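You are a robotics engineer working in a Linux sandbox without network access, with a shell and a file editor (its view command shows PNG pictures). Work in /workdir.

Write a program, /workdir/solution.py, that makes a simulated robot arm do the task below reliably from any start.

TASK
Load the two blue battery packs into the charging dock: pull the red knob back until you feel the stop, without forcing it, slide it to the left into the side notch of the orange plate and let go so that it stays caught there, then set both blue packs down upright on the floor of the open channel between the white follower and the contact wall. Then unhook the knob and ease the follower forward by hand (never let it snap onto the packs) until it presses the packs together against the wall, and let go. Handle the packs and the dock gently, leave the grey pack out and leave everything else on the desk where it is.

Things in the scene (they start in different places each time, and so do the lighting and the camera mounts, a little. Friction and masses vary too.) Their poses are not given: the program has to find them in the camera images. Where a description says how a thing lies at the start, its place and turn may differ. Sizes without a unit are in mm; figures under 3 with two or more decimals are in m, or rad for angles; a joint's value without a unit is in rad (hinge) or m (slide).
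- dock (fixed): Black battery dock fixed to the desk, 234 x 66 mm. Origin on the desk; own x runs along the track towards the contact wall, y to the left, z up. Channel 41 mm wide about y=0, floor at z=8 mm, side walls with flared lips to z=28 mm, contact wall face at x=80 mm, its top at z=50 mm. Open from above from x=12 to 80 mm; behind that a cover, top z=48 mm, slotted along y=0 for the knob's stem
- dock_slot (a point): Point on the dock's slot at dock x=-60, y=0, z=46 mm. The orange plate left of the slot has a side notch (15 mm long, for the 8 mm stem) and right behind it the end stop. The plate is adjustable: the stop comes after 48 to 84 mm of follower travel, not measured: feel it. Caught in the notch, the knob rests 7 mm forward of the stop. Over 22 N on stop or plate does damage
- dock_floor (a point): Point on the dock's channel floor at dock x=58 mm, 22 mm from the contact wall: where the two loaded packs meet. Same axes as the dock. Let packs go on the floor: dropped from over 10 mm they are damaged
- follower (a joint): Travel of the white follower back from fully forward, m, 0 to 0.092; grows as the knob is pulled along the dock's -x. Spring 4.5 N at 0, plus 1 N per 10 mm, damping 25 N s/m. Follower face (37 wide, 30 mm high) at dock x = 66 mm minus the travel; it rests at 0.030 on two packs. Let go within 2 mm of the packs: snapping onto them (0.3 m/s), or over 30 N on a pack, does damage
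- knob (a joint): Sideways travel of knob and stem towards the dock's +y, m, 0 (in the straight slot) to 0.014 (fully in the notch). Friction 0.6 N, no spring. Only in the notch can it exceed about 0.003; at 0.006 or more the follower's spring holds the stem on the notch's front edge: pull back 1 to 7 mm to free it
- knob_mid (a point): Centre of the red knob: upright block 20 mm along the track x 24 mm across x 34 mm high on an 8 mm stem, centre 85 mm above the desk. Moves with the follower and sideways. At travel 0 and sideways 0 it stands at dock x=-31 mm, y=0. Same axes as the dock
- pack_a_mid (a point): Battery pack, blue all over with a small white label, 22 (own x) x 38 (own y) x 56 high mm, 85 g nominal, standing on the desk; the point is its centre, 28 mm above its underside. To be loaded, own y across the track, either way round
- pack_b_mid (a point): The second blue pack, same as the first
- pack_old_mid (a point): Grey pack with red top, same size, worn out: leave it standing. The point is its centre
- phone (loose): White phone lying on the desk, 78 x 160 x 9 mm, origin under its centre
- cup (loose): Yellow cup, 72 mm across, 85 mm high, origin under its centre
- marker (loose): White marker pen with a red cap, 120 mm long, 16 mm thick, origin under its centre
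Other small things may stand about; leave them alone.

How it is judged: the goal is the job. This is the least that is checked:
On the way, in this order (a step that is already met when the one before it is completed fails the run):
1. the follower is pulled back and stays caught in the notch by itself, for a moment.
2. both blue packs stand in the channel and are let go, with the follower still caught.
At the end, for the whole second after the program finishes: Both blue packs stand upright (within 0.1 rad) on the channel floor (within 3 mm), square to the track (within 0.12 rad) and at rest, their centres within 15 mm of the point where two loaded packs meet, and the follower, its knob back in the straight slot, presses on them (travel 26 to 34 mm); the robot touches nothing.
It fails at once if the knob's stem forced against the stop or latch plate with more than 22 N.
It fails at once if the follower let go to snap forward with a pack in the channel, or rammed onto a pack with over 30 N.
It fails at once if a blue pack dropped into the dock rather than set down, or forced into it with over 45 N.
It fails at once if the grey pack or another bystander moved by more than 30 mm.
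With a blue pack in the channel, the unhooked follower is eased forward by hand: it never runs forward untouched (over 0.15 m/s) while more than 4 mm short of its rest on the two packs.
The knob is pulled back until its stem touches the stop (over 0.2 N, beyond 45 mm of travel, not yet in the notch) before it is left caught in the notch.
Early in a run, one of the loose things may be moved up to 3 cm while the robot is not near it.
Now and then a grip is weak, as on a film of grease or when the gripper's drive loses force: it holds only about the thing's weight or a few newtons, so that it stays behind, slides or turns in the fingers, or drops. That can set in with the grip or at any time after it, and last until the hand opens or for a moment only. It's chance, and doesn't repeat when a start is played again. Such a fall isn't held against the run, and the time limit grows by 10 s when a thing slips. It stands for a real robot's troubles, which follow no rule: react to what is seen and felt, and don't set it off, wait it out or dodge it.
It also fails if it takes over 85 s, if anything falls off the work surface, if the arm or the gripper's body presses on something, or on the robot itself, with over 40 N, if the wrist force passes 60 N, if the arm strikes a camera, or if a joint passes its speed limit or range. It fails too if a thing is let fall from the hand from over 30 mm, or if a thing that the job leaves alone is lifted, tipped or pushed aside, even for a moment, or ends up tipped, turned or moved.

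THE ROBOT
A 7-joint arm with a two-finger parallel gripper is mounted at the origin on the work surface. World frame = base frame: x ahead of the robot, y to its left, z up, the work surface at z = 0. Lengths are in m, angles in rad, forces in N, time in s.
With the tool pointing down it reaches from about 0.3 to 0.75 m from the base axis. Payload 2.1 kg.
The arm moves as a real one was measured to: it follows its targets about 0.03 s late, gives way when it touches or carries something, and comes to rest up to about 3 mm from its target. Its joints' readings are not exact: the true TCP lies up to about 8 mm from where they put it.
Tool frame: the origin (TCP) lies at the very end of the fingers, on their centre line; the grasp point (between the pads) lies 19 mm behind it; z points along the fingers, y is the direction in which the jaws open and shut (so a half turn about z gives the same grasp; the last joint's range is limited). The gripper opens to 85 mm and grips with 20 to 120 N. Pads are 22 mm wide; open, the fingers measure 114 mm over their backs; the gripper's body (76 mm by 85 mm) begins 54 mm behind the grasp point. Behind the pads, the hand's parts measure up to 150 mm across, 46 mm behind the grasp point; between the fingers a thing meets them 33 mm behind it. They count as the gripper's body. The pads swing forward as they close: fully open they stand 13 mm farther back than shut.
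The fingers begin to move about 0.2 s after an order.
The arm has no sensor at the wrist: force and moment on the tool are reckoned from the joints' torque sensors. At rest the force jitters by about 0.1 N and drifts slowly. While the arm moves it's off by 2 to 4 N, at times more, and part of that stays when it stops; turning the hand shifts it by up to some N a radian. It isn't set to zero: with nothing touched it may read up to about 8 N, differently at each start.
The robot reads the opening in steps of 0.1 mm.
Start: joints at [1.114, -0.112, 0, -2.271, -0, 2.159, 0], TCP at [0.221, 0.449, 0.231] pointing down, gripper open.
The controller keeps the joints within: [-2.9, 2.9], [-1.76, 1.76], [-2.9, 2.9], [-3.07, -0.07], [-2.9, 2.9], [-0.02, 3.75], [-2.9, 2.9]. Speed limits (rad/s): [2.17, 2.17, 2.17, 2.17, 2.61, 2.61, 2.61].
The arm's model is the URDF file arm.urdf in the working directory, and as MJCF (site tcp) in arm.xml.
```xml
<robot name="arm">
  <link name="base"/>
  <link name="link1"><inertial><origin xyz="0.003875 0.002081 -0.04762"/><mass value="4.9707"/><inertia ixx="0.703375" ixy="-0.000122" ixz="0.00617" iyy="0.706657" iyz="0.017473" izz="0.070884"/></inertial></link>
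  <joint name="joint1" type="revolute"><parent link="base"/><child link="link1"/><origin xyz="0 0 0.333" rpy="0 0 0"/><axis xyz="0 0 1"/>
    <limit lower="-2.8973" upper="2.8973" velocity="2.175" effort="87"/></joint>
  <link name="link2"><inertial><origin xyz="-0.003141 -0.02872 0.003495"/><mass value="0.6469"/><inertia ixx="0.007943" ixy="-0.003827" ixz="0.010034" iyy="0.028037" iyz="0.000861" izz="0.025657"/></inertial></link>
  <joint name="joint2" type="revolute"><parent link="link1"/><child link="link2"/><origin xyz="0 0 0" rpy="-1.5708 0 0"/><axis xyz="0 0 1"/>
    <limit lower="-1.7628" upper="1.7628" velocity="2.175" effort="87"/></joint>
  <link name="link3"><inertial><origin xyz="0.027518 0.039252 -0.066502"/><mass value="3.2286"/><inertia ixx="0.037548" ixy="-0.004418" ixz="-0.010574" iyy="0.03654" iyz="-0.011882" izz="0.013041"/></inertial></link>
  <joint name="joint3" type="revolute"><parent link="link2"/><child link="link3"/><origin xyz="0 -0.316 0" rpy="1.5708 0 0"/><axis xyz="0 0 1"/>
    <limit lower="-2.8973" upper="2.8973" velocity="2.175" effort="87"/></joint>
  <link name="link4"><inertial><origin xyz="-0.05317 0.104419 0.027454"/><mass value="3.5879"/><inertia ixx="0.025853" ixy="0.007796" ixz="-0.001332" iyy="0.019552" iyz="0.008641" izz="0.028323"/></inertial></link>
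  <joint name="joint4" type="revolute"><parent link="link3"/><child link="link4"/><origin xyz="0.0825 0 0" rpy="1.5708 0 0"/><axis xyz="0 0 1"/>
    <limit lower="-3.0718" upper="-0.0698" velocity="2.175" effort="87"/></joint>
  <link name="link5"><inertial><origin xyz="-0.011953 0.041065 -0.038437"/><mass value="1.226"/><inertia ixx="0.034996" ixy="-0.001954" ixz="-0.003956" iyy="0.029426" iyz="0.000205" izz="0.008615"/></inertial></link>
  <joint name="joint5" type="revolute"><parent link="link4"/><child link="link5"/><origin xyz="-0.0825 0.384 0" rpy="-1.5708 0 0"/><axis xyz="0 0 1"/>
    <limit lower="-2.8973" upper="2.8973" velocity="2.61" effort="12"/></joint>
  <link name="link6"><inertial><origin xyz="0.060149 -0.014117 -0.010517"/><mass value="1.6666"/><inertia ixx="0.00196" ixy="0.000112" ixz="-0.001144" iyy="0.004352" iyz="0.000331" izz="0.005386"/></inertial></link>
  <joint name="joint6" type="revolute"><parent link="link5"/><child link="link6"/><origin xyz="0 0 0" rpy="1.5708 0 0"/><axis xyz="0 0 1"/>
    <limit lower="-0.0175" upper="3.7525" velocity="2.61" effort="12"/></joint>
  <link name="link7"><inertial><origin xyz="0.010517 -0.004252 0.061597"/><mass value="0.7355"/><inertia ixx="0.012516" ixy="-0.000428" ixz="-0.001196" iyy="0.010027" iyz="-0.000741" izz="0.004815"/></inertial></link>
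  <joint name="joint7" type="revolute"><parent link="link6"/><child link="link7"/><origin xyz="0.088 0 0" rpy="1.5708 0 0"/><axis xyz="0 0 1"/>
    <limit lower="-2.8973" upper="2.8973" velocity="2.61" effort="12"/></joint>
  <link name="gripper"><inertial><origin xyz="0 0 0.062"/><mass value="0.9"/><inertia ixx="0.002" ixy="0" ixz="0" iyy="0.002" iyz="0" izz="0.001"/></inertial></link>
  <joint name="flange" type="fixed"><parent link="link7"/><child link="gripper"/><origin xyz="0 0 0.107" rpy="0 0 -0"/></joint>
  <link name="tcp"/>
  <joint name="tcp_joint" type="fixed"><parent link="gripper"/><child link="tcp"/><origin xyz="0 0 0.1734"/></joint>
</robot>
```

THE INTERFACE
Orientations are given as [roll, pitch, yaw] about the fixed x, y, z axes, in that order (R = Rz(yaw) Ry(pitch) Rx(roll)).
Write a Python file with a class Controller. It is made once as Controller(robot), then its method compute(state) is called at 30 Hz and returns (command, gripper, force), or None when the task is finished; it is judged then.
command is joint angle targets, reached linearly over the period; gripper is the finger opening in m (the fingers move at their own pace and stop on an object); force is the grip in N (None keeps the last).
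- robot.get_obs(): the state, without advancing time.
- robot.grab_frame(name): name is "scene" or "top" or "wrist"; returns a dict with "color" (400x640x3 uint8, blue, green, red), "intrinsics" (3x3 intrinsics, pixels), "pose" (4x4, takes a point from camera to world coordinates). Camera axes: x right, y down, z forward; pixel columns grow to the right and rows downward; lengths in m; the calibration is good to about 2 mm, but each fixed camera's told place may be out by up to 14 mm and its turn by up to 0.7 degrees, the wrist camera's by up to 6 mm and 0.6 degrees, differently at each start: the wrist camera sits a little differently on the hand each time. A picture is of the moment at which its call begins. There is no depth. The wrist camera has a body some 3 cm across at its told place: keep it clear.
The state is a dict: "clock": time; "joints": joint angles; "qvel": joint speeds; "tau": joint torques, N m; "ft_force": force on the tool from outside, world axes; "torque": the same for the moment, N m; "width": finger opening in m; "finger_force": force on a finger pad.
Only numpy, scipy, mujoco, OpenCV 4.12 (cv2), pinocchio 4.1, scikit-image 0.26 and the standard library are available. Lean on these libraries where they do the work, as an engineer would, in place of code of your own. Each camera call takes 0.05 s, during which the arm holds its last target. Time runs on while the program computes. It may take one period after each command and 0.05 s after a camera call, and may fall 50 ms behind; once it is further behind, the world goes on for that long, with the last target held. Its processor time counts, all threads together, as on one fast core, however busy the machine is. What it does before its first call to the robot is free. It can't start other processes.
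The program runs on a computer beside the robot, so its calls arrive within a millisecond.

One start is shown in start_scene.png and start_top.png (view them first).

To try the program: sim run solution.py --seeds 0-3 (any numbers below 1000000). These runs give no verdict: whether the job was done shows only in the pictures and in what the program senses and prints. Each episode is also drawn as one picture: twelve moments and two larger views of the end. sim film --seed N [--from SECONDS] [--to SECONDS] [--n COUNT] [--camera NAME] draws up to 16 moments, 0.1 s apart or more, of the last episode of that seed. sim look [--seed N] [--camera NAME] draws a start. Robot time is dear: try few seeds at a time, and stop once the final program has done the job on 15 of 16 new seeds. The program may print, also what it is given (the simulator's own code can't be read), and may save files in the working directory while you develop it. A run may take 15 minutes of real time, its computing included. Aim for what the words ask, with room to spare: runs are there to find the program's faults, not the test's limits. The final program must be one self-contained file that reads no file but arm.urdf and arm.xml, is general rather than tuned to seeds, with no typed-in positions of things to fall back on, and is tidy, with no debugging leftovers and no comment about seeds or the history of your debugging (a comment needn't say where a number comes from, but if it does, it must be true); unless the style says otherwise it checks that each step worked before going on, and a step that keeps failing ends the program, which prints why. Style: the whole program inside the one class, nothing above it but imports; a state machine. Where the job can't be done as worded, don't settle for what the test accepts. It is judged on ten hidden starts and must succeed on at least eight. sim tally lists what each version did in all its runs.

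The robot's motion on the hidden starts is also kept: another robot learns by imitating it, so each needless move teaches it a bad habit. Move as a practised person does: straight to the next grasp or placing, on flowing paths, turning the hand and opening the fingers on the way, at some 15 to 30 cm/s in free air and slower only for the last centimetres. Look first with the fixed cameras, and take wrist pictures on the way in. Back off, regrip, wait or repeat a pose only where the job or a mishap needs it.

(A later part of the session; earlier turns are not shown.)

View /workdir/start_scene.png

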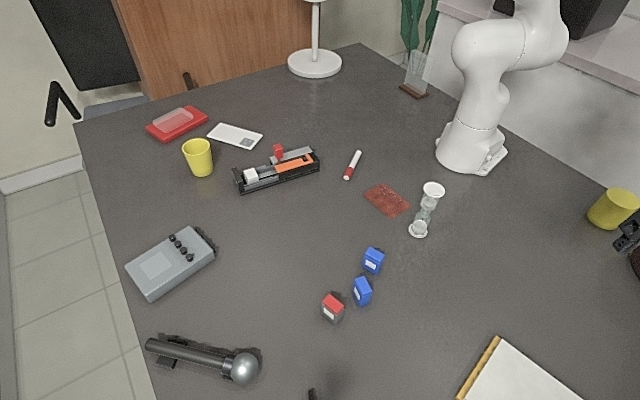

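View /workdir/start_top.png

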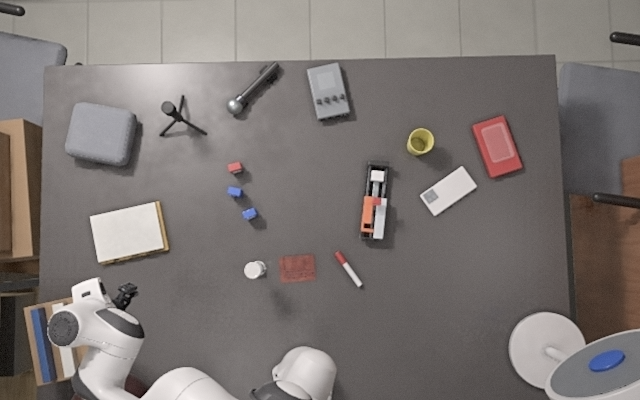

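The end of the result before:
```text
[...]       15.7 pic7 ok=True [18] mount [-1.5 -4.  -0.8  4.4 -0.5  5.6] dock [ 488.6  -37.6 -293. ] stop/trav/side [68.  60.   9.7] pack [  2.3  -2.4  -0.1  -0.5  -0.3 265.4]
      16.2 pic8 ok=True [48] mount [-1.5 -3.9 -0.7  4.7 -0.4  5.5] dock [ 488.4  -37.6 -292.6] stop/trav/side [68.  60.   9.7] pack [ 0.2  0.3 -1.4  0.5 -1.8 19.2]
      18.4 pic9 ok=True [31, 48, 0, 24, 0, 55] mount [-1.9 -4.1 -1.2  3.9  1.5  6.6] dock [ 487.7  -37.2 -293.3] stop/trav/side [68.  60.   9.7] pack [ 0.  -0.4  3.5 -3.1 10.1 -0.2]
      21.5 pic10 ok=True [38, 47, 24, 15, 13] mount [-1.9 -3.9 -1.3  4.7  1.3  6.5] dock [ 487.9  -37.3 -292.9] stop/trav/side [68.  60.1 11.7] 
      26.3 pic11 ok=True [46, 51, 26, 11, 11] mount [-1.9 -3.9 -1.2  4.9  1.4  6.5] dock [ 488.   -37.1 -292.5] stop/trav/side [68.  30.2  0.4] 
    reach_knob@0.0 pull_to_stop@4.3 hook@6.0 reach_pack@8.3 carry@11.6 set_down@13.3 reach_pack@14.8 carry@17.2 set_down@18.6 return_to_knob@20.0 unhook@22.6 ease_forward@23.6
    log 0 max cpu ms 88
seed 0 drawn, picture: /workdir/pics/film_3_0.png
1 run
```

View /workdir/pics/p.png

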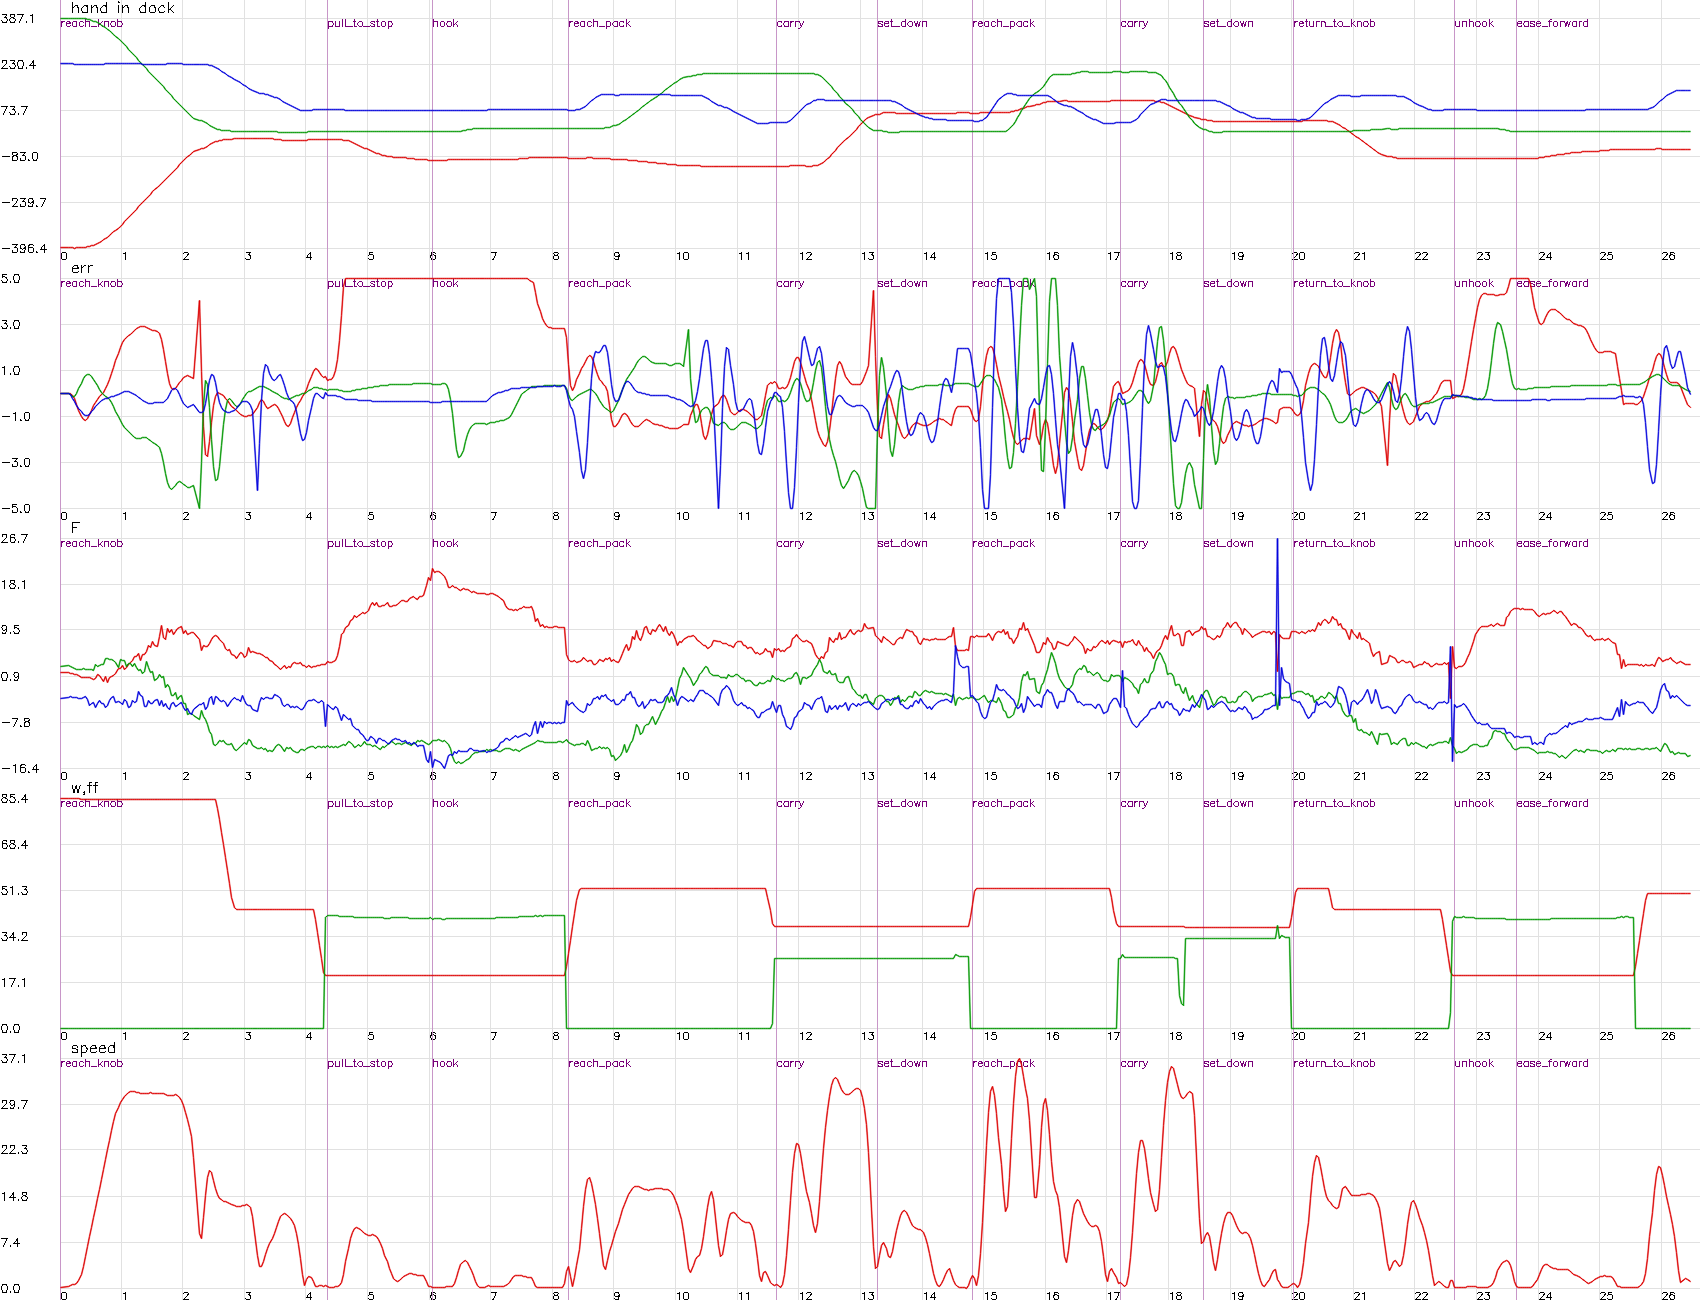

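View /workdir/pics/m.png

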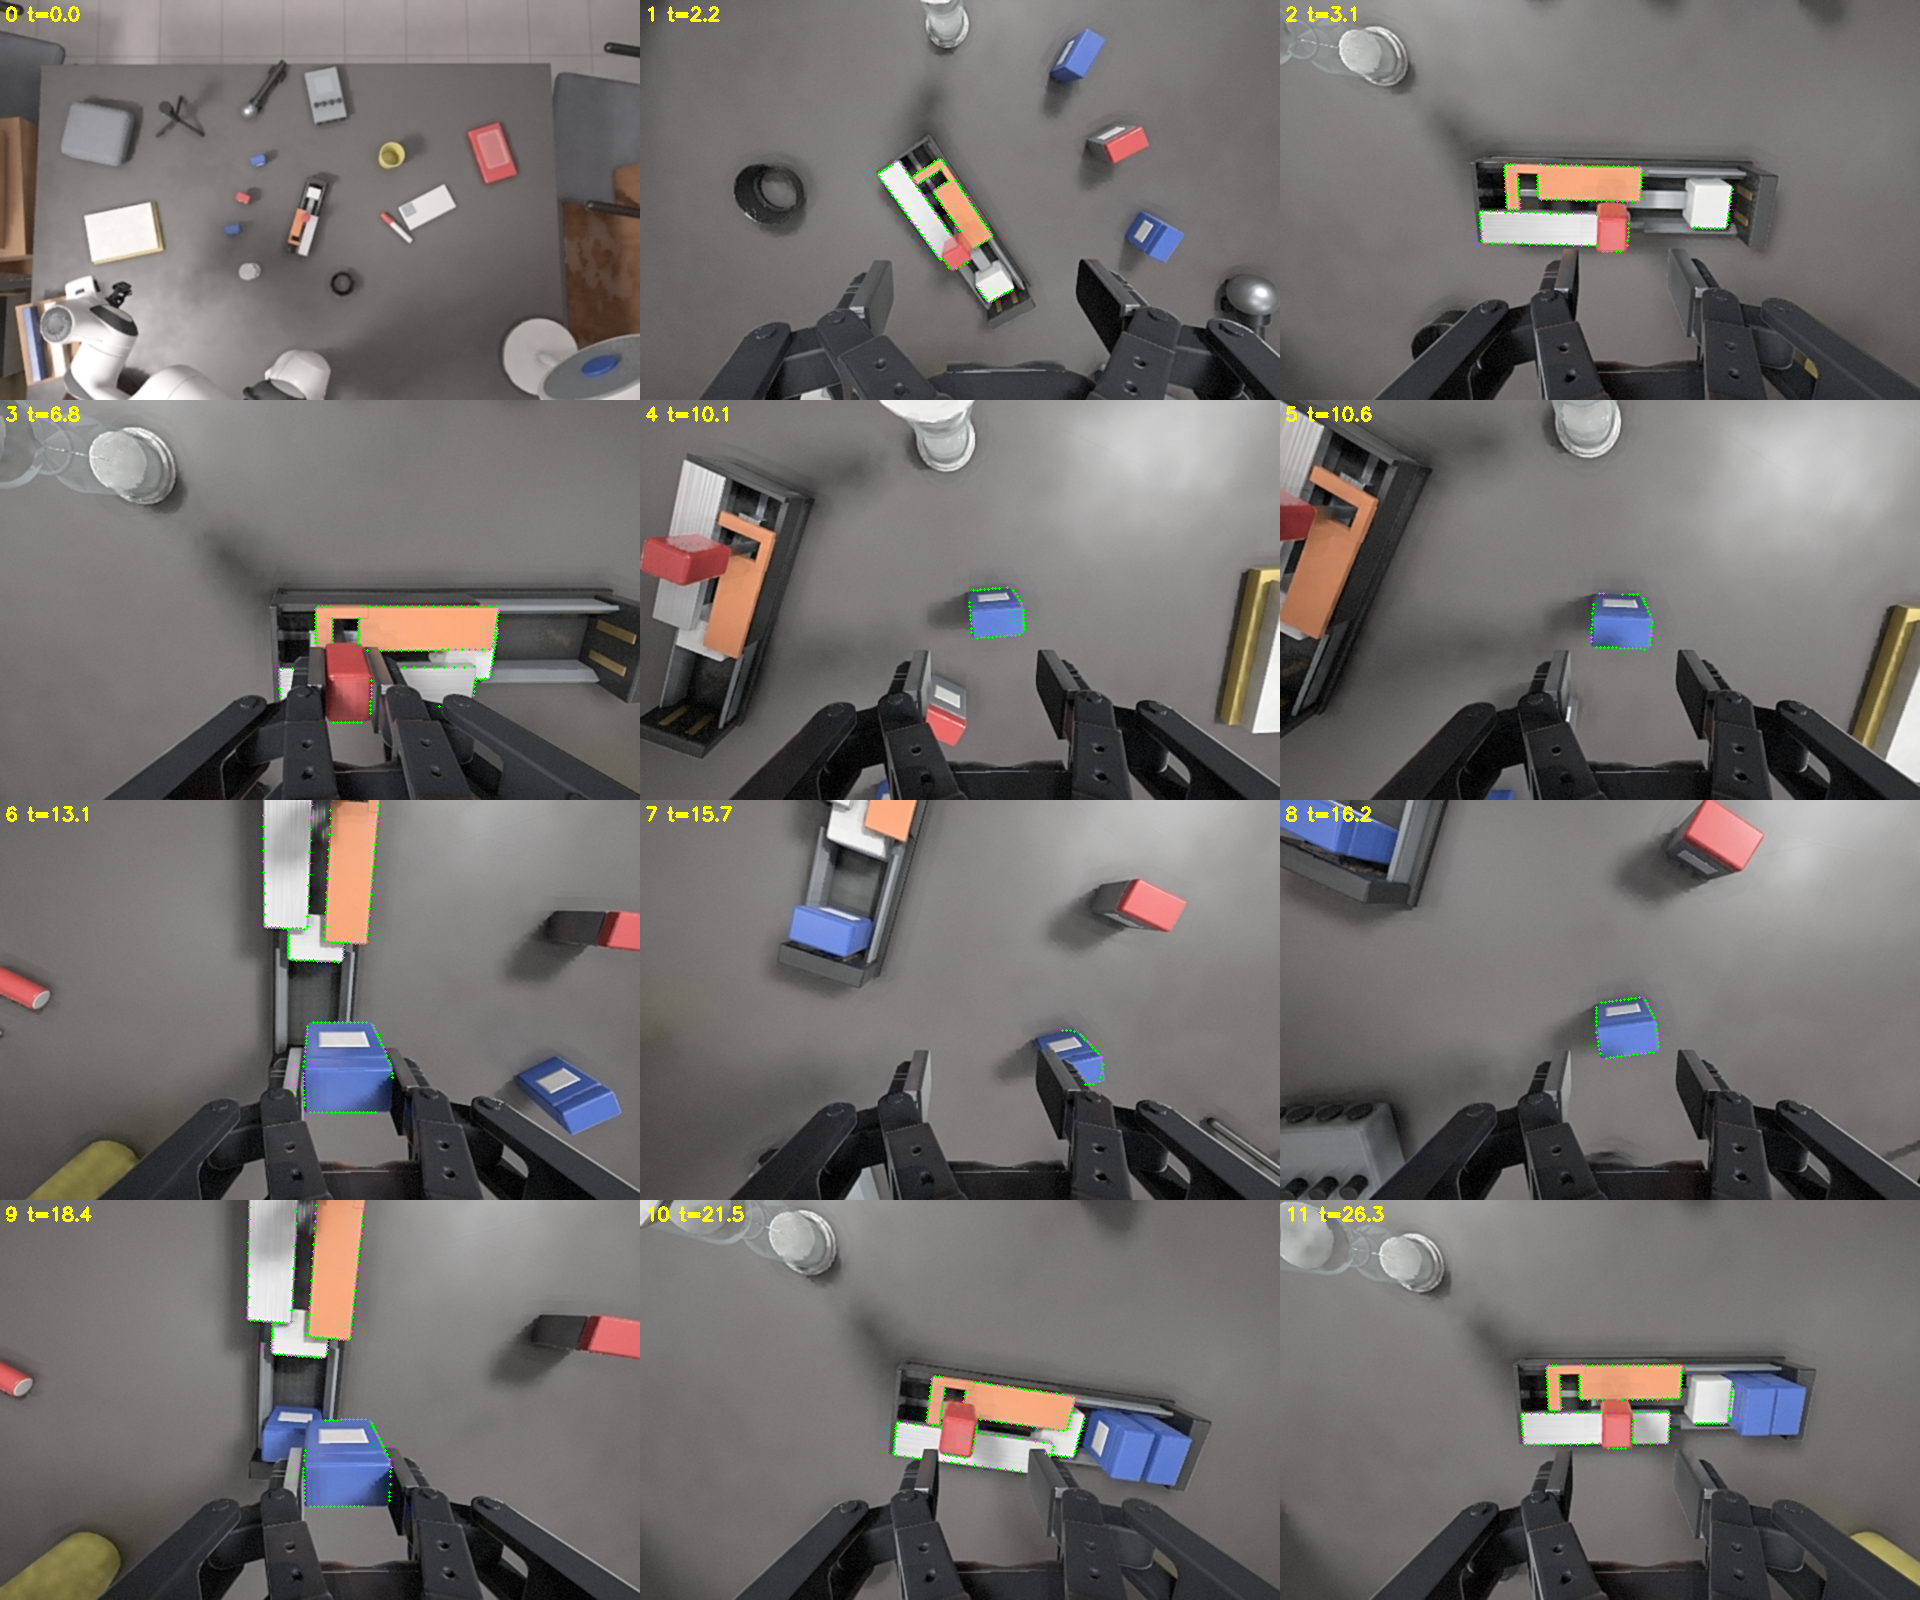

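```bash
cd /workdir; cat > dev/tab.py <<'E'
import sys,pickle,numpy as np
np.set_printoptions(precision=1,suppress=True,linewidth=200,floatmode='fixed')
log,pics,ev=pickle.load(open(f'data/run{sys.argv[1]}.pkl','rb'))
for l in log[::int(sys.argv[4]) if len(sys.argv)>4 else 1]:
    t=l['st']['clock']
    if float(sys.argv[2])<=t<=float(sys.argv[3]):
        d=l['dock']; c,s=np.cos(d[2]),np.sin(d[2]); R=np.array([[c,-s,0],[s,c,0],[0,0,1]]); o=[d[0],d[1],0]
        print('%.2f'%t,'cmd',(l['cmd'][:3]-o)@R*1e3,'hand',(l['hand'][:3]-o)@R*1e3,'F',l['st']['ft_force']@R,'w %.1f ff %.1f o %.0f'%(l['st']['width']*1e3,l['st']['finger_force'],l['open']*1e3))
E
python dev/tab.py 0 3.9 8.4 2; echo; python dev/tab.py 0 14 14.8;echo;  python dev/tab.py 0 18 18.3;echo;  python dev/tab.py 0 19.4 20; echo; python dev/tab.py 0 22.3 25.7 2
```

View /workdir/pics/film_3_0.png

```text
3.94 cmd [-31.1  -0.1  74.0] hand [-31.3  -0.2  72.3] F [  2.8 -12.9  -5.4] w 44.0 ff 0.0 o 0
4.01 cmd [-31.1  -0.1  74.0] hand [-31.0  -0.1  72.3] F [  2.5 -12.8  -4.2] w 44.0 ff 0.0 o 0
4.08 cmd [-31.1  -0.1  74.0] hand [-30.4   0.0  73.4] F [  2.5 -12.4  -3.7] w 44.0 ff 0.0 o 0
4.14 cmd [-31.1  -0.1  74.0] hand [-30.0   0.1  74.0] F [  2.7 -12.6  -3.8] w 40.5 ff 0.0 o 0
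4.21 cmd [-31.1  -0.1  74.0] hand [-30.2   0.1  73.9] F [  2.9 -12.4  -4.2] w 30.7 ff 0.0 o 0
4.28 cmd [-31.1  -0.1  74.0] hand [-30.4   0.0  73.7] F [  3.1 -12.4  -4.1] w 20.7 ff 0.0 o 0
4.34 cmd [-31.1  -0.1  74.0] hand [-30.6   0.0  73.9] F [  3.6 -12.2  -4.5] w 19.3 ff 41.8 o 0
4.41 cmd [-31.5  -0.1  74.0] hand [-30.5   0.0  73.9] F [  3.4 -12.4  -5.2] w 19.3 ff 41.7 o 0
4.47 cmd [-33.0  -0.1  74.0] hand [-30.6   0.0  73.9] F [  3.7 -12.3  -4.9] w 19.3 ff 41.8 o 0
4.54 cmd [-36.0  -0.1  74.0] hand [-30.8  -0.0  73.8] F [  6.4 -12.3  -6.3] w 19.3 ff 41.6 o 0
4.61 cmd [-40.4  -0.1  74.0] hand [-31.3  -0.0  73.7] F [  8.9 -12.0  -6.3] w 19.3 ff 41.6 o 0
4.67 cmd [-45.9  -0.1  74.0] hand [-34.2  -0.1  73.7] F [ 10.4 -11.4  -7.3] w 19.3 ff 41.5 o 0
4.74 cmd [-52.0  -0.1  74.0] hand [-39.5  -0.0  73.7] F [ 11.5 -12.0  -8.4] w 19.3 ff 41.3 o 0
4.81 cmd [-58.1  -0.1  74.0] hand [-45.8   0.0  73.7] F [ 11.7 -12.3  -9.1] w 19.3 ff 41.2 o 0
4.88 cmd [-64.2  -0.1  74.0] hand [-52.2   0.1  73.7] F [ 12.3 -12.3  -9.9] w 19.3 ff 41.1 o 0
4.94 cmd [-70.3  -0.1  74.0] hand [-58.3   0.1  73.7] F [ 12.6 -11.4 -10.6] w 19.3 ff 41.1 o 0
5.01 cmd [-76.4  -0.1  74.0] hand [-64.0   0.1  73.7] F [ 13.1 -11.9 -11.3] w 19.3 ff 41.1 o 0
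5.08 cmd [-82.3  -0.1  74.0] hand [-69.7   0.1  73.6] F [ 14.6 -12.4 -10.6] w 19.3 ff 41.0 o 0
5.14 cmd [-87.3  -0.1  74.0] hand [-75.3   0.2  73.6] F [ 14.7 -12.4 -11.8] w 19.3 ff 40.9 o 0
5.21 cmd [-91.1  -0.1  74.0] hand [-80.6   0.2  73.6] F [ 13.8 -12.9 -10.9] w 19.3 ff 40.9 o 0
5.28 cmd [-93.7  -0.1  74.0] hand [-84.8   0.2  73.6] F [ 14.1 -12.6 -11.2] w 19.3 ff 40.9 o 0
5.34 cmd [-95.3  -0.1  74.0] hand [-87.6   0.2  73.6] F [ 13.9 -11.7 -11.7] w 19.3 ff 40.9 o 0
5.41 cmd [-96.5  -0.1  74.0] hand [-89.1   0.2  73.6] F [ 14.0 -11.5 -11.1] w 19.3 ff 40.9 o 0
5.47 cmd [-97.8  -0.1  74.0] hand [-90.0   0.2  73.6] F [ 14.3 -11.8 -11.0] w 19.3 ff 40.9 o 0
5.54 cmd [-99.2  -0.1  74.0] hand [-90.8   0.2  73.6] F [ 15.0 -12.0 -11.4] w 19.3 ff 41.0 o 0
5.61 cmd [-100.6   -0.1   74.0] hand [-92.0   0.3  73.6] F [ 14.8 -11.7 -11.3] w 19.3 ff 40.9 o 0
5.67 cmd [-102.0   -0.1   74.0] hand [-93.4   0.3  73.6] F [ 15.3 -11.9 -11.6] w 19.3 ff 40.9 o 0
5.74 cmd [-103.5   -0.1   74.0] hand [-95.0   0.3  73.6] F [ 15.7 -11.9 -11.7] w 19.3 ff 40.8 o 0
5.81 cmd [-104.9   -0.1   74.0] hand [-96.4   0.3  73.6] F [ 15.3 -11.2 -12.3] w 19.3 ff 40.8 o 0
5.88 cmd [-106.3   -0.1   74.0] hand [-97.7   0.3  73.6] F [ 15.9 -11.3 -12.3] w 19.3 ff 40.8 o 0
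5.94 cmd [-107.6   -0.1   74.0] hand [-99.1   0.3  73.6] F [ 17.8 -11.8 -14.9] w 19.3 ff 40.7 o 0
6.01 cmd [-108.7   -0.1   74.0] hand [-99.2   0.3  73.6] F [ 18.8 -11.7 -13.3] w 19.3 ff 40.9 o 0
6.08 cmd [-108.4   -0.1   74.0] hand [-99.2   0.3  73.6] F [ 20.2 -11.2 -14.7] w 19.3 ff 40.6 o 0
6.14 cmd [-107.4   -0.1   74.0] hand [-99.2   0.3  73.6] F [ 20.4 -11.1 -15.2] w 19.3 ff 40.6 o 0
6.21 cmd [-106.3   -0.1   74.0] hand [-99.2   0.3  73.6] F [ 20.0 -11.3 -16.0] w 19.3 ff 40.5 o 0
6.28 cmd [-105.7    0.6   74.0] hand [-99.1   0.3  73.6] F [ 18.7 -11.6 -15.3] w 19.3 ff 40.5 o 0
6.34 cmd [-105.7    2.3   74.0] hand [-99.0   0.4  73.6] F [ 17.4 -12.6 -13.9] w 19.3 ff 40.7 o 0
6.41 cmd [-105.7    4.5   74.0] hand [-99.0   0.6  73.6] F [ 17.4 -15.1 -13.3] w 19.3 ff 40.8 o 0
6.47 cmd [-105.7    6.7   74.0] hand [-99.0   1.7  73.7] F [ 17.0 -15.2 -13.2] w 19.3 ff 40.8 o 0
6.54 cmd [-105.7    8.9   74.0] hand [-99.0   4.2  73.6] F [ 17.2 -15.3 -13.3] w 19.3 ff 40.8 o 0
6.61 cmd [-105.7   10.9   74.0] hand [-99.0   7.1  73.6] F [ 17.0 -14.8 -13.3] w 19.3 ff 40.7 o 0
6.67 cmd [-105.7   12.1   74.0] hand [-99.0   9.5  73.6] F [ 16.5 -14.0 -12.8] w 19.3 ff 40.8 o 0
6.74 cmd [-105.7   12.4   74.0] hand [-99.0  10.8  73.6] F [ 16.5 -13.5 -13.1] w 19.3 ff 40.8 o 0
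6.81 cmd [-105.7   12.4   74.0] hand [-99.0  11.0  73.6] F [ 16.4 -13.2 -13.3] w 19.3 ff 40.8 o 0
6.92 cmd [-105.7   12.4   74.0] hand [-99.0  11.0  73.6] F [ 16.2 -13.0 -13.4] w 19.3 ff 40.8 o 0
6.99 cmd [-105.9   12.3   74.0] hand [-99.1  11.0  73.8] F [ 16.4 -13.0 -13.2] w 19.3 ff 40.8 o 0
7.06 cmd [-105.6   12.3   74.0] hand [-99.0  11.0  73.9] F [ 16.2 -13.1 -12.9] w 19.3 ff 40.9 o 0
7.12 cmd [-105.1   12.3   74.0] hand [-98.9  11.1  74.0] F [ 15.8 -13.4 -12.4] w 19.3 ff 40.9 o 0
7.19 cmd [-104.2   12.3   74.0] hand [-98.7  11.1  74.1] F [ 15.0 -12.9 -11.5] w 19.3 ff 41.1 o 0
7.26 cmd [-103.1   12.3   74.0] hand [-98.5  11.2  74.1] F [ 13.5 -12.7 -10.8] w 19.3 ff 41.2 o 0
7.33 cmd [-101.8   12.3   74.0] hand [-97.9  11.4  74.2] F [ 13.4 -13.0 -10.9] w 19.3 ff 41.2 o 0
7.39 cmd [-100.5   12.3   74.0] hand [-96.8  11.7  74.2] F [ 13.2 -13.0 -10.4] w 19.3 ff 41.2 o 0
7.46 cmd [-99.2  12.3  74.0] hand [-95.5  12.1  74.2] F [ 13.4 -13.2 -10.5] w 19.3 ff 41.3 o 0
7.53 cmd [-98.0  12.3  74.0] hand [-94.2  12.3  74.2] F [ 13.8 -12.7 -10.1] w 19.3 ff 41.3 o 0
7.59 cmd [-96.7  12.3  74.0] hand [-93.0  12.4  74.2] F [ 13.7 -12.4 -10.2] w 19.3 ff 41.3 o 0
7.66 cmd [-95.5  12.3  74.0] hand [-91.8  12.6  74.2] F [ 13.8 -12.0 -10.1] w 19.3 ff 41.3 o 0
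7.72 cmd [-94.7  12.3  74.0] hand [-91.2  12.6  74.2] F [ 11.1 -11.6  -7.7] w 19.3 ff 41.7 o 0
7.79 cmd [-94.1  12.3  74.0] hand [-91.1  12.6  74.3] F [ 10.1 -11.3  -7.7] w 19.3 ff 41.7 o 0
7.86 cmd [-93.9  12.3  74.0] hand [-91.1  12.6  74.3] F [  9.9 -11.7  -7.8] w 19.3 ff 41.7 o 0
7.92 cmd [-93.9  12.3  74.0] hand [-91.1  12.6  74.3] F [ 10.0 -11.5  -7.9] w 19.3 ff 41.6 o 0
7.99 cmd [-93.9  12.3  74.0] hand [-91.1  12.6  74.3] F [ 10.0 -11.6  -8.0] w 19.3 ff 41.6 o 52
8.06 cmd [-93.9  12.3  74.0] hand [-91.1  12.6  74.3] F [ 10.0 -11.5  -8.1] w 19.3 ff 41.6 o 52
8.12 cmd [-93.9  12.3  74.0] hand [-91.1  12.6  74.3] F [  9.9 -11.5  -8.0] w 19.3 ff 41.6 o 52
8.19 cmd [-93.9  12.3  74.0] hand [-91.1  12.6  74.3] F [ 10.0 -11.5  -7.8] w 19.3 ff 41.6 o 52
8.26 cmd [-93.9  12.3  74.1] hand [-92.6  12.2  73.7] F [  3.9 -11.6  -4.8] w 27.7 ff 0.0 o 52
8.32 cmd [-93.9  12.3  76.0] hand [-93.8  12.0  73.4] F [  3.6 -12.0  -4.1] w 37.6 ff 0.0 o 52
8.39 cmd [-93.9  12.3  81.9] hand [-93.3  12.1  74.4] F [  3.4 -11.9  -5.0] w 47.5 ff 0.0 o 52

14.01 cmd [63.4 -0.7 48.6] hand [61.9 -0.4 52.4] F [ 7.8 -2.1 -4.3] w 37.6 ff 25.7 o 0
14.04 cmd [63.4 -0.7 46.8] hand [61.9 -0.4 49.5] F [ 7.6 -1.9 -4.6] w 37.6 ff 25.7 o 0
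14.07 cmd [63.4 -0.7 45.4] hand [62.0 -0.3 47.0] F [ 7.8 -2.1 -5.2] w 37.6 ff 25.7 o 0
14.11 cmd [63.4 -0.7 44.4] hand [62.0 -0.3 44.9] F [ 7.5 -2.2 -4.9] w 37.6 ff 25.7 o 0
14.14 cmd [63.4 -0.7 43.5] hand [62.0 -0.3 43.3] F [ 7.7 -2.0 -5.3] w 37.6 ff 25.7 o 0
14.18 cmd [63.4 -0.7 42.8] hand [62.1 -0.3 42.3] F [ 7.7 -2.2 -4.8] w 37.6 ff 25.7 o 0
14.21 cmd [63.4 -0.7 42.1] hand [62.2 -0.3 41.7] F [ 7.8 -2.4 -4.5] w 37.6 ff 25.7 o 0
14.24 cmd [63.4 -0.7 41.3] hand [62.2 -0.3 41.5] F [ 7.7 -2.3 -4.2] w 37.6 ff 25.7 o 0
14.28 cmd [63.4 -0.7 40.5] hand [62.2 -0.3 41.4] F [ 7.7 -2.4 -3.9] w 37.6 ff 25.7 o 0
14.31 cmd [63.4 -0.7 39.8] hand [62.2 -0.3 41.3] F [ 7.7 -2.4 -3.7] w 37.6 ff 25.7 o 0
14.34 cmd [63.4 -0.7 39.0] hand [62.2 -0.3 41.0] F [ 7.6 -2.6 -3.7] w 37.6 ff 25.7 o 0
14.38 cmd [63.4 -0.7 38.2] hand [62.1 -0.3 40.4] F [ 7.7 -2.4 -3.5] w 37.6 ff 25.7 o 0
14.41 cmd [63.4 -0.7 37.5] hand [62.1 -0.3 39.6] F [ 8.1 -2.7 -3.6] w 37.6 ff 25.7 o 0
14.44 cmd [63.4 -0.7 36.7] hand [62.0 -0.4 38.6] F [ 8.2 -2.8 -4.0] w 37.6 ff 25.7 o 0
14.47 cmd [63.4 -0.7 35.9] hand [62.0 -0.4 37.5] F [ 8.3 -3.0 -4.1] w 37.6 ff 25.7 o 0
14.51 cmd [63.4 -0.7 35.2] hand [62.4 -0.3 37.2] F [10.0 -2.6 -2.2] w 37.6 ff 25.7 o 0
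14.54 cmd [63.4 -0.7 35.2] hand [62.6 -0.3 37.1] F [ 6.4 -4.6  6.6] w 37.6 ff 27.2 o 52
14.57 cmd [63.4 -0.7 35.2] hand [62.8 -0.3 37.1] F [ 5.6 -3.4  4.5] w 37.6 ff 26.8 o 52
14.61 cmd [63.4 -0.7 35.2] hand [62.8 -0.3 37.1] F [ 5.7 -3.2  3.1] w 37.6 ff 26.6 o 52
14.64 cmd [63.4 -0.7 35.2] hand [62.8 -0.3 37.1] F [ 5.6 -3.5  2.5] w 37.6 ff 26.5 o 52
14.68 cmd [63.4 -0.7 35.2] hand [62.8 -0.3 37.1] F [ 5.7 -3.3  2.4] w 37.6 ff 26.5 o 52
14.71 cmd [63.4 -0.7 35.2] hand [62.7 -0.3 37.1] F [ 5.7 -3.2  2.7] w 37.6 ff 26.5 o 52
14.74 cmd [63.4 -0.7 35.2] hand [62.8 -0.3 37.1] F [ 5.7 -3.3  2.6] w 37.6 ff 26.5 o 52
14.78 cmd [63.4 -0.7 35.2] hand [62.6 -0.3 36.9] F [ 8.2 -3.1 -2.9] w 41.2 ff 0.0 o 52

18.01 cmd [ 80.9 132.9 107.3] hand [ 89.2 151.9 106.4] F [ 9.1  1.4 -4.5] w 37.6 ff 26.1 o 0
18.04 cmd [ 77.5 122.8 107.3] hand [ 86.2 140.4 105.7] F [10.3  1.3 -4.3] w 37.6 ff 26.1 o 0
18.07 cmd [ 74.2 112.7 107.3] hand [ 82.9 129.0 105.3] F [ 8.5  0.8 -5.3] w 37.6 ff 26.1 o 0
18.11 cmd [ 70.8 102.5 107.3] hand [ 79.4 117.9 105.2] F [ 8.5 -0.9 -5.5] w 37.6 ff 26.0 o 0
18.14 cmd [ 67.5  92.4 107.3] hand [ 75.8 107.3 105.5] F [ 8.8 -0.8 -5.6] w 37.6 ff 26.0 o 0
18.18 cmd [ 64.2  82.3 107.3] hand [ 72.2  97.3 106.0] F [ 8.5 -0.7 -6.5] w 37.8 ff 12.0 o 0
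18.21 cmd [ 60.8  72.1 107.3] hand [ 68.5  87.7 106.4] F [ 6.6 -1.9 -5.9] w 37.8 ff 9.0 o 0
18.24 cmd [ 57.5  62.0 107.3] hand [ 65.0  78.2 106.8] F [ 6.6 -2.5 -5.2] w 37.8 ff 8.4 o 0
18.27 cmd [ 54.2  51.9 107.3] hand [ 61.4  68.6 107.0] F [ 9.0 -1.4 -5.5] w 37.4 ff 33.1 o 0

19.43 cmd [37.1 -0.4 46.2] hand [35.8 -0.5 45.9] F [ 8.6 -3.1 -7.0] w 37.4 ff 33.1 o 0
19.46 cmd [37.1 -0.4 45.5] hand [35.8 -0.5 44.8] F [ 8.8 -3.0 -6.7] w 37.4 ff 33.1 o 0
19.49 cmd [37.1 -0.4 44.7] hand [35.9 -0.5 44.3] F [ 9.0 -3.0 -6.4] w 37.4 ff 33.1 o 0
19.52 cmd [37.1 -0.4 44.0] hand [36.0 -0.5 44.1] F [ 9.1 -2.9 -6.1] w 37.4 ff 33.1 o 0
19.56 cmd [37.1 -0.4 43.2] hand [36.0 -0.5 44.0] F [ 9.2 -2.6 -5.5] w 37.4 ff 33.1 o 0
19.59 cmd [37.1 -0.4 42.4] hand [36.0 -0.5 43.9] F [ 9.1 -2.5 -5.5] w 37.4 ff 33.1 o 0
19.62 cmd [37.1 -0.4 41.7] hand [36.0 -0.5 43.6] F [ 9.2 -2.4 -5.3] w 37.4 ff 33.1 o 0
19.66 cmd [37.1 -0.4 40.9] hand [35.9 -0.5 43.0] F [ 8.6 -2.2 -4.9] w 37.4 ff 33.1 o 0
19.69 cmd [37.1 -0.4 40.1] hand [35.8 -0.5 42.2] F [ 9.1 -2.7 -4.7] w 37.4 ff 33.1 o 0
19.73 cmd [37.1 -0.4 39.4] hand [35.8 -0.5 41.1] F [ 9.1 -2.6 -4.8] w 37.4 ff 33.1 o 0
19.76 cmd [37.1 -0.4 39.4] hand [35.8 -0.5 40.2] F [ 1.7 -5.4 26.7] w 37.4 ff 38.0 o 52
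19.79 cmd [37.1 -0.4 39.4] hand [36.4 -0.5 40.4] F [ 8.6 -2.5 -4.6] w 37.4 ff 33.2 o 52
19.82 cmd [37.1 -0.4 39.4] hand [36.4 -0.5 40.3] F [ 8.0 -3.4  2.4] w 37.4 ff 34.3 o 52
19.86 cmd [37.1 -0.4 39.4] hand [36.5 -0.5 40.3] F [ 7.8 -3.2  0.3] w 37.4 ff 33.8 o 52
19.89 cmd [37.1 -0.4 39.4] hand [36.5 -0.5 40.3] F [ 7.9 -3.1 -0.2] w 37.4 ff 33.7 o 52
19.93 cmd [37.1 -0.4 39.4] hand [36.5 -0.5 40.3] F [ 7.9 -3.1 -0.4] w 37.4 ff 33.7 o 52
19.96 cmd [37.1 -0.4 39.4] hand [36.5 -0.5 40.3] F [ 7.8 -3.1 -0.5] w 37.4 ff 33.7 o 52
19.99 cmd [37.1 -0.4 39.4] hand [36.4 -0.5 40.2] F [ 9.2 -2.5 -3.5] w 40.9 ff 0.0 o 52

22.34 cmd [-91.1  11.7  74.0] hand [-91.1  11.4  72.8] F [  3.2 -11.8  -4.4] w 44.0 ff 0.0 o 0
22.41 cmd [-91.1  11.7  74.0] hand [-90.7  11.5  73.4] F [  3.1 -11.6  -4.1] w 44.0 ff 0.0 o 0
22.48 cmd [-91.1  11.7  74.0] hand [-90.5  11.5  73.7] F [  3.3 -11.5  -4.0] w 35.6 ff 0.0 o 0
22.54 cmd [-91.1  11.7  74.0] hand [-90.5  11.6  73.8] F [  3.3 -11.7  -4.2] w 25.8 ff 0.0 o 0
22.61 cmd [-91.1  11.7  74.0] hand [-91.3  11.6  73.9] F [  6.3 -12.2 -15.2] w 19.3 ff 39.5 o 0
22.68 cmd [-91.2  11.7  74.0] hand [-91.2  11.6  73.9] F [  2.3 -13.6  -5.1] w 19.3 ff 41.2 o 0
22.74 cmd [-92.0  11.7  74.0] hand [-91.3  11.6  73.9] F [  2.6 -13.5  -4.6] w 19.3 ff 41.2 o 0
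22.81 cmd [-93.1  11.7  74.0] hand [-91.3  11.5  73.8] F [  3.4 -13.1  -4.6] w 19.3 ff 41.2 o 0
22.88 cmd [-94.3  11.7  74.0] hand [-91.4  11.5  73.8] F [  5.0 -12.4  -5.8] w 19.3 ff 41.1 o 0
22.94 cmd [-95.4  11.7  74.0] hand [-91.6  11.5  73.8] F [  7.4 -11.9  -7.0] w 19.3 ff 40.9 o 0
23.01 cmd [-96.0  11.7  74.0] hand [-91.7  11.4  73.7] F [  9.2 -11.9  -8.1] w 19.3 ff 40.7 o 0
23.07 cmd [-96.1  11.6  74.0] hand [-91.7  11.5  73.7] F [ 10.2 -12.4  -8.2] w 19.3 ff 40.7 o 0
23.14 cmd [-96.1  10.7  74.0] hand [-91.7  11.5  73.7] F [ 10.1 -12.1  -8.3] w 19.3 ff 40.7 o 0
23.21 cmd [-96.1   9.0  74.0] hand [-91.8  11.4  73.7] F [ 10.3 -11.2  -8.5] w 19.3 ff 40.7 o 0
23.27 cmd [-96.1   6.9  74.0] hand [-91.8  11.1  73.7] F [10.2 -9.6 -9.0] w 19.3 ff 40.6 o 0
23.34 cmd [-96.1   4.8  74.0] hand [-91.8   9.9  73.7] F [10.7 -9.5 -8.9] w 19.3 ff 40.6 o 0
23.41 cmd [-96.1   2.7  74.0] hand [-91.8   7.5  73.7] F [10.4 -9.9 -9.0] w 19.3 ff 40.6 o 0
23.48 cmd [-96.1   1.0  74.0] hand [-91.7   4.6  73.7] F [ 11.9 -10.8  -9.9] w 19.3 ff 40.4 o 0
23.54 cmd [-96.1   0.1  74.0] hand [-91.0   1.9  73.7] F [ 12.9 -11.7  -9.8] w 19.3 ff 40.4 o 0
23.61 cmd [-96.1   0.0  74.0] hand [-90.5   0.3  73.7] F [ 13.5 -12.8 -10.6] w 19.3 ff 40.4 o 0
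23.68 cmd [-96.0   0.0  74.0] hand [-90.4   0.2  73.7] F [ 13.4 -12.8 -10.5] w 19.3 ff 40.4 o 0
23.74 cmd [-95.7   0.0  74.0] hand [-90.4   0.2  73.7] F [ 13.5 -12.6 -10.6] w 19.3 ff 40.4 o 0
23.81 cmd [-95.1  -0.0  74.0] hand [-90.4   0.2  73.7] F [ 13.3 -12.6 -10.5] w 19.3 ff 40.4 o 0
23.88 cmd [-93.9  -0.0  74.0] hand [-90.4   0.2  73.7] F [ 13.3 -12.7 -10.5] w 19.3 ff 40.3 o 0
23.94 cmd [-92.3   0.0  74.0] hand [-90.2   0.2  73.7] F [ 13.0 -13.0 -11.6] w 19.3 ff 40.2 o 0
24.01 cmd [-90.3  -0.0  74.0] hand [-89.3   0.2  73.7] F [ 12.1 -13.5 -11.6] w 19.3 ff 40.2 o 0
24.07 cmd [-88.2  -0.0  74.0] hand [-87.3   0.3  73.7] F [ 12.5 -13.5 -11.9] w 19.3 ff 40.4 o 0
24.14 cmd [-86.0   0.0  74.0] hand [-84.7   0.3  73.7] F [ 12.5 -13.3 -10.2] w 19.3 ff 40.5 o 0
24.21 cmd [-83.9   0.0  74.0] hand [-82.4   0.3  73.7] F [ 12.7 -13.5 -10.1] w 19.3 ff 40.5 o 0
24.27 cmd [-81.7  -0.0  74.0] hand [-80.3   0.3  73.7] F [ 13.0 -13.6 -10.0] w 19.3 ff 40.5 o 0
24.34 cmd [-79.6  -0.0  74.0] hand [-78.3   0.3  73.7] F [ 13.0 -14.4  -9.4] w 19.3 ff 40.5 o 0
24.41 cmd [-77.5  -0.0  74.0] hand [-76.3   0.3  73.7] F [ 12.3 -14.2  -8.7] w 19.3 ff 40.5 o 0
24.48 cmd [-75.5  -0.0  74.0] hand [-74.3   0.3  73.7] F [ 11.5 -14.3  -8.7] w 19.3 ff 40.6 o 0
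24.54 cmd [-73.9   0.0  74.0] hand [-72.4   0.3  73.7] F [ 10.4 -13.5  -8.2] w 19.3 ff 40.7 o 0
24.61 cmd [-72.6  -0.0  74.0] hand [-70.9   0.3  73.7] F [ 10.5 -12.9  -8.0] w 19.3 ff 40.6 o 0
24.68 cmd [-71.6  -0.0  74.0] hand [-69.7   0.3  73.7] F [  9.9 -13.1  -7.7] w 19.3 ff 40.7 o 0
24.74 cmd [-70.6  -0.0  74.0] hand [-68.7   0.3  73.7] F [  9.1 -13.4  -7.4] w 19.3 ff 40.7 o 0
24.81 cmd [-69.7  -0.0  74.0] hand [-68.1   0.3  73.7] F [  8.3 -13.0  -7.3] w 19.3 ff 40.7 o 0
24.88 cmd [-68.5  -0.0  74.0] hand [-67.5   0.3  73.8] F [  7.8 -13.2  -7.3] w 19.3 ff 40.8 o 0
24.94 cmd [-67.3  -0.0  74.0] hand [-66.7   0.3  73.8] F [  7.6 -13.0  -7.2] w 19.3 ff 40.8 o 0
25.01 cmd [-66.0  -0.0  74.0] hand [-65.5   0.3  73.8] F [  7.7 -13.4  -6.9] w 19.3 ff 40.8 o 0
25.07 cmd [-64.8  -0.0  74.0] hand [-64.3   0.3  73.8] F [  7.6 -13.3  -7.2] w 19.3 ff 40.8 o 0
25.14 cmd [-63.6  -0.0  74.0] hand [-63.0   0.4  73.8] F [  7.8 -13.2  -7.3] w 19.3 ff 40.8 o 0
25.21 cmd [-62.3  -0.0  74.0] hand [-61.8   0.4  73.8] F [  7.2 -12.9  -7.3] w 19.3 ff 40.8 o 0
25.27 cmd [-61.1  -0.0  74.0] hand [-61.1   0.3  73.8] F [  4.9 -12.7  -5.1] w 19.3 ff 41.2 o 0
25.34 cmd [-60.5  -0.0  74.0] hand [-61.0   0.4  73.8] F [  2.3 -12.8  -3.5] w 19.3 ff 41.4 o 50
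25.41 cmd [-60.5  -0.0  74.0] hand [-60.9   0.4  73.9] F [  2.6 -12.8  -4.0] w 19.3 ff 41.3 o 50
25.48 cmd [-60.5  -0.0  74.0] hand [-61.0   0.4  73.9] F [  3.0 -12.8  -4.6] w 19.3 ff 41.2 o 50
25.54 cmd [-60.5  -0.0  74.0] hand [-61.0   0.4  73.9] F [  3.0 -12.9  -4.4] w 19.3 ff 41.2 o 50
25.61 cmd [-60.5  -0.0  74.1] hand [-61.0   0.4  73.8] F [  3.1 -12.8  -4.0] w 27.7 ff 0.0 o 50
25.68 cmd [-60.5  -0.0  75.7] hand [-60.8   0.4  73.9] F [  3.0 -12.9  -4.1] w 37.6 ff 0.0 o 50
```

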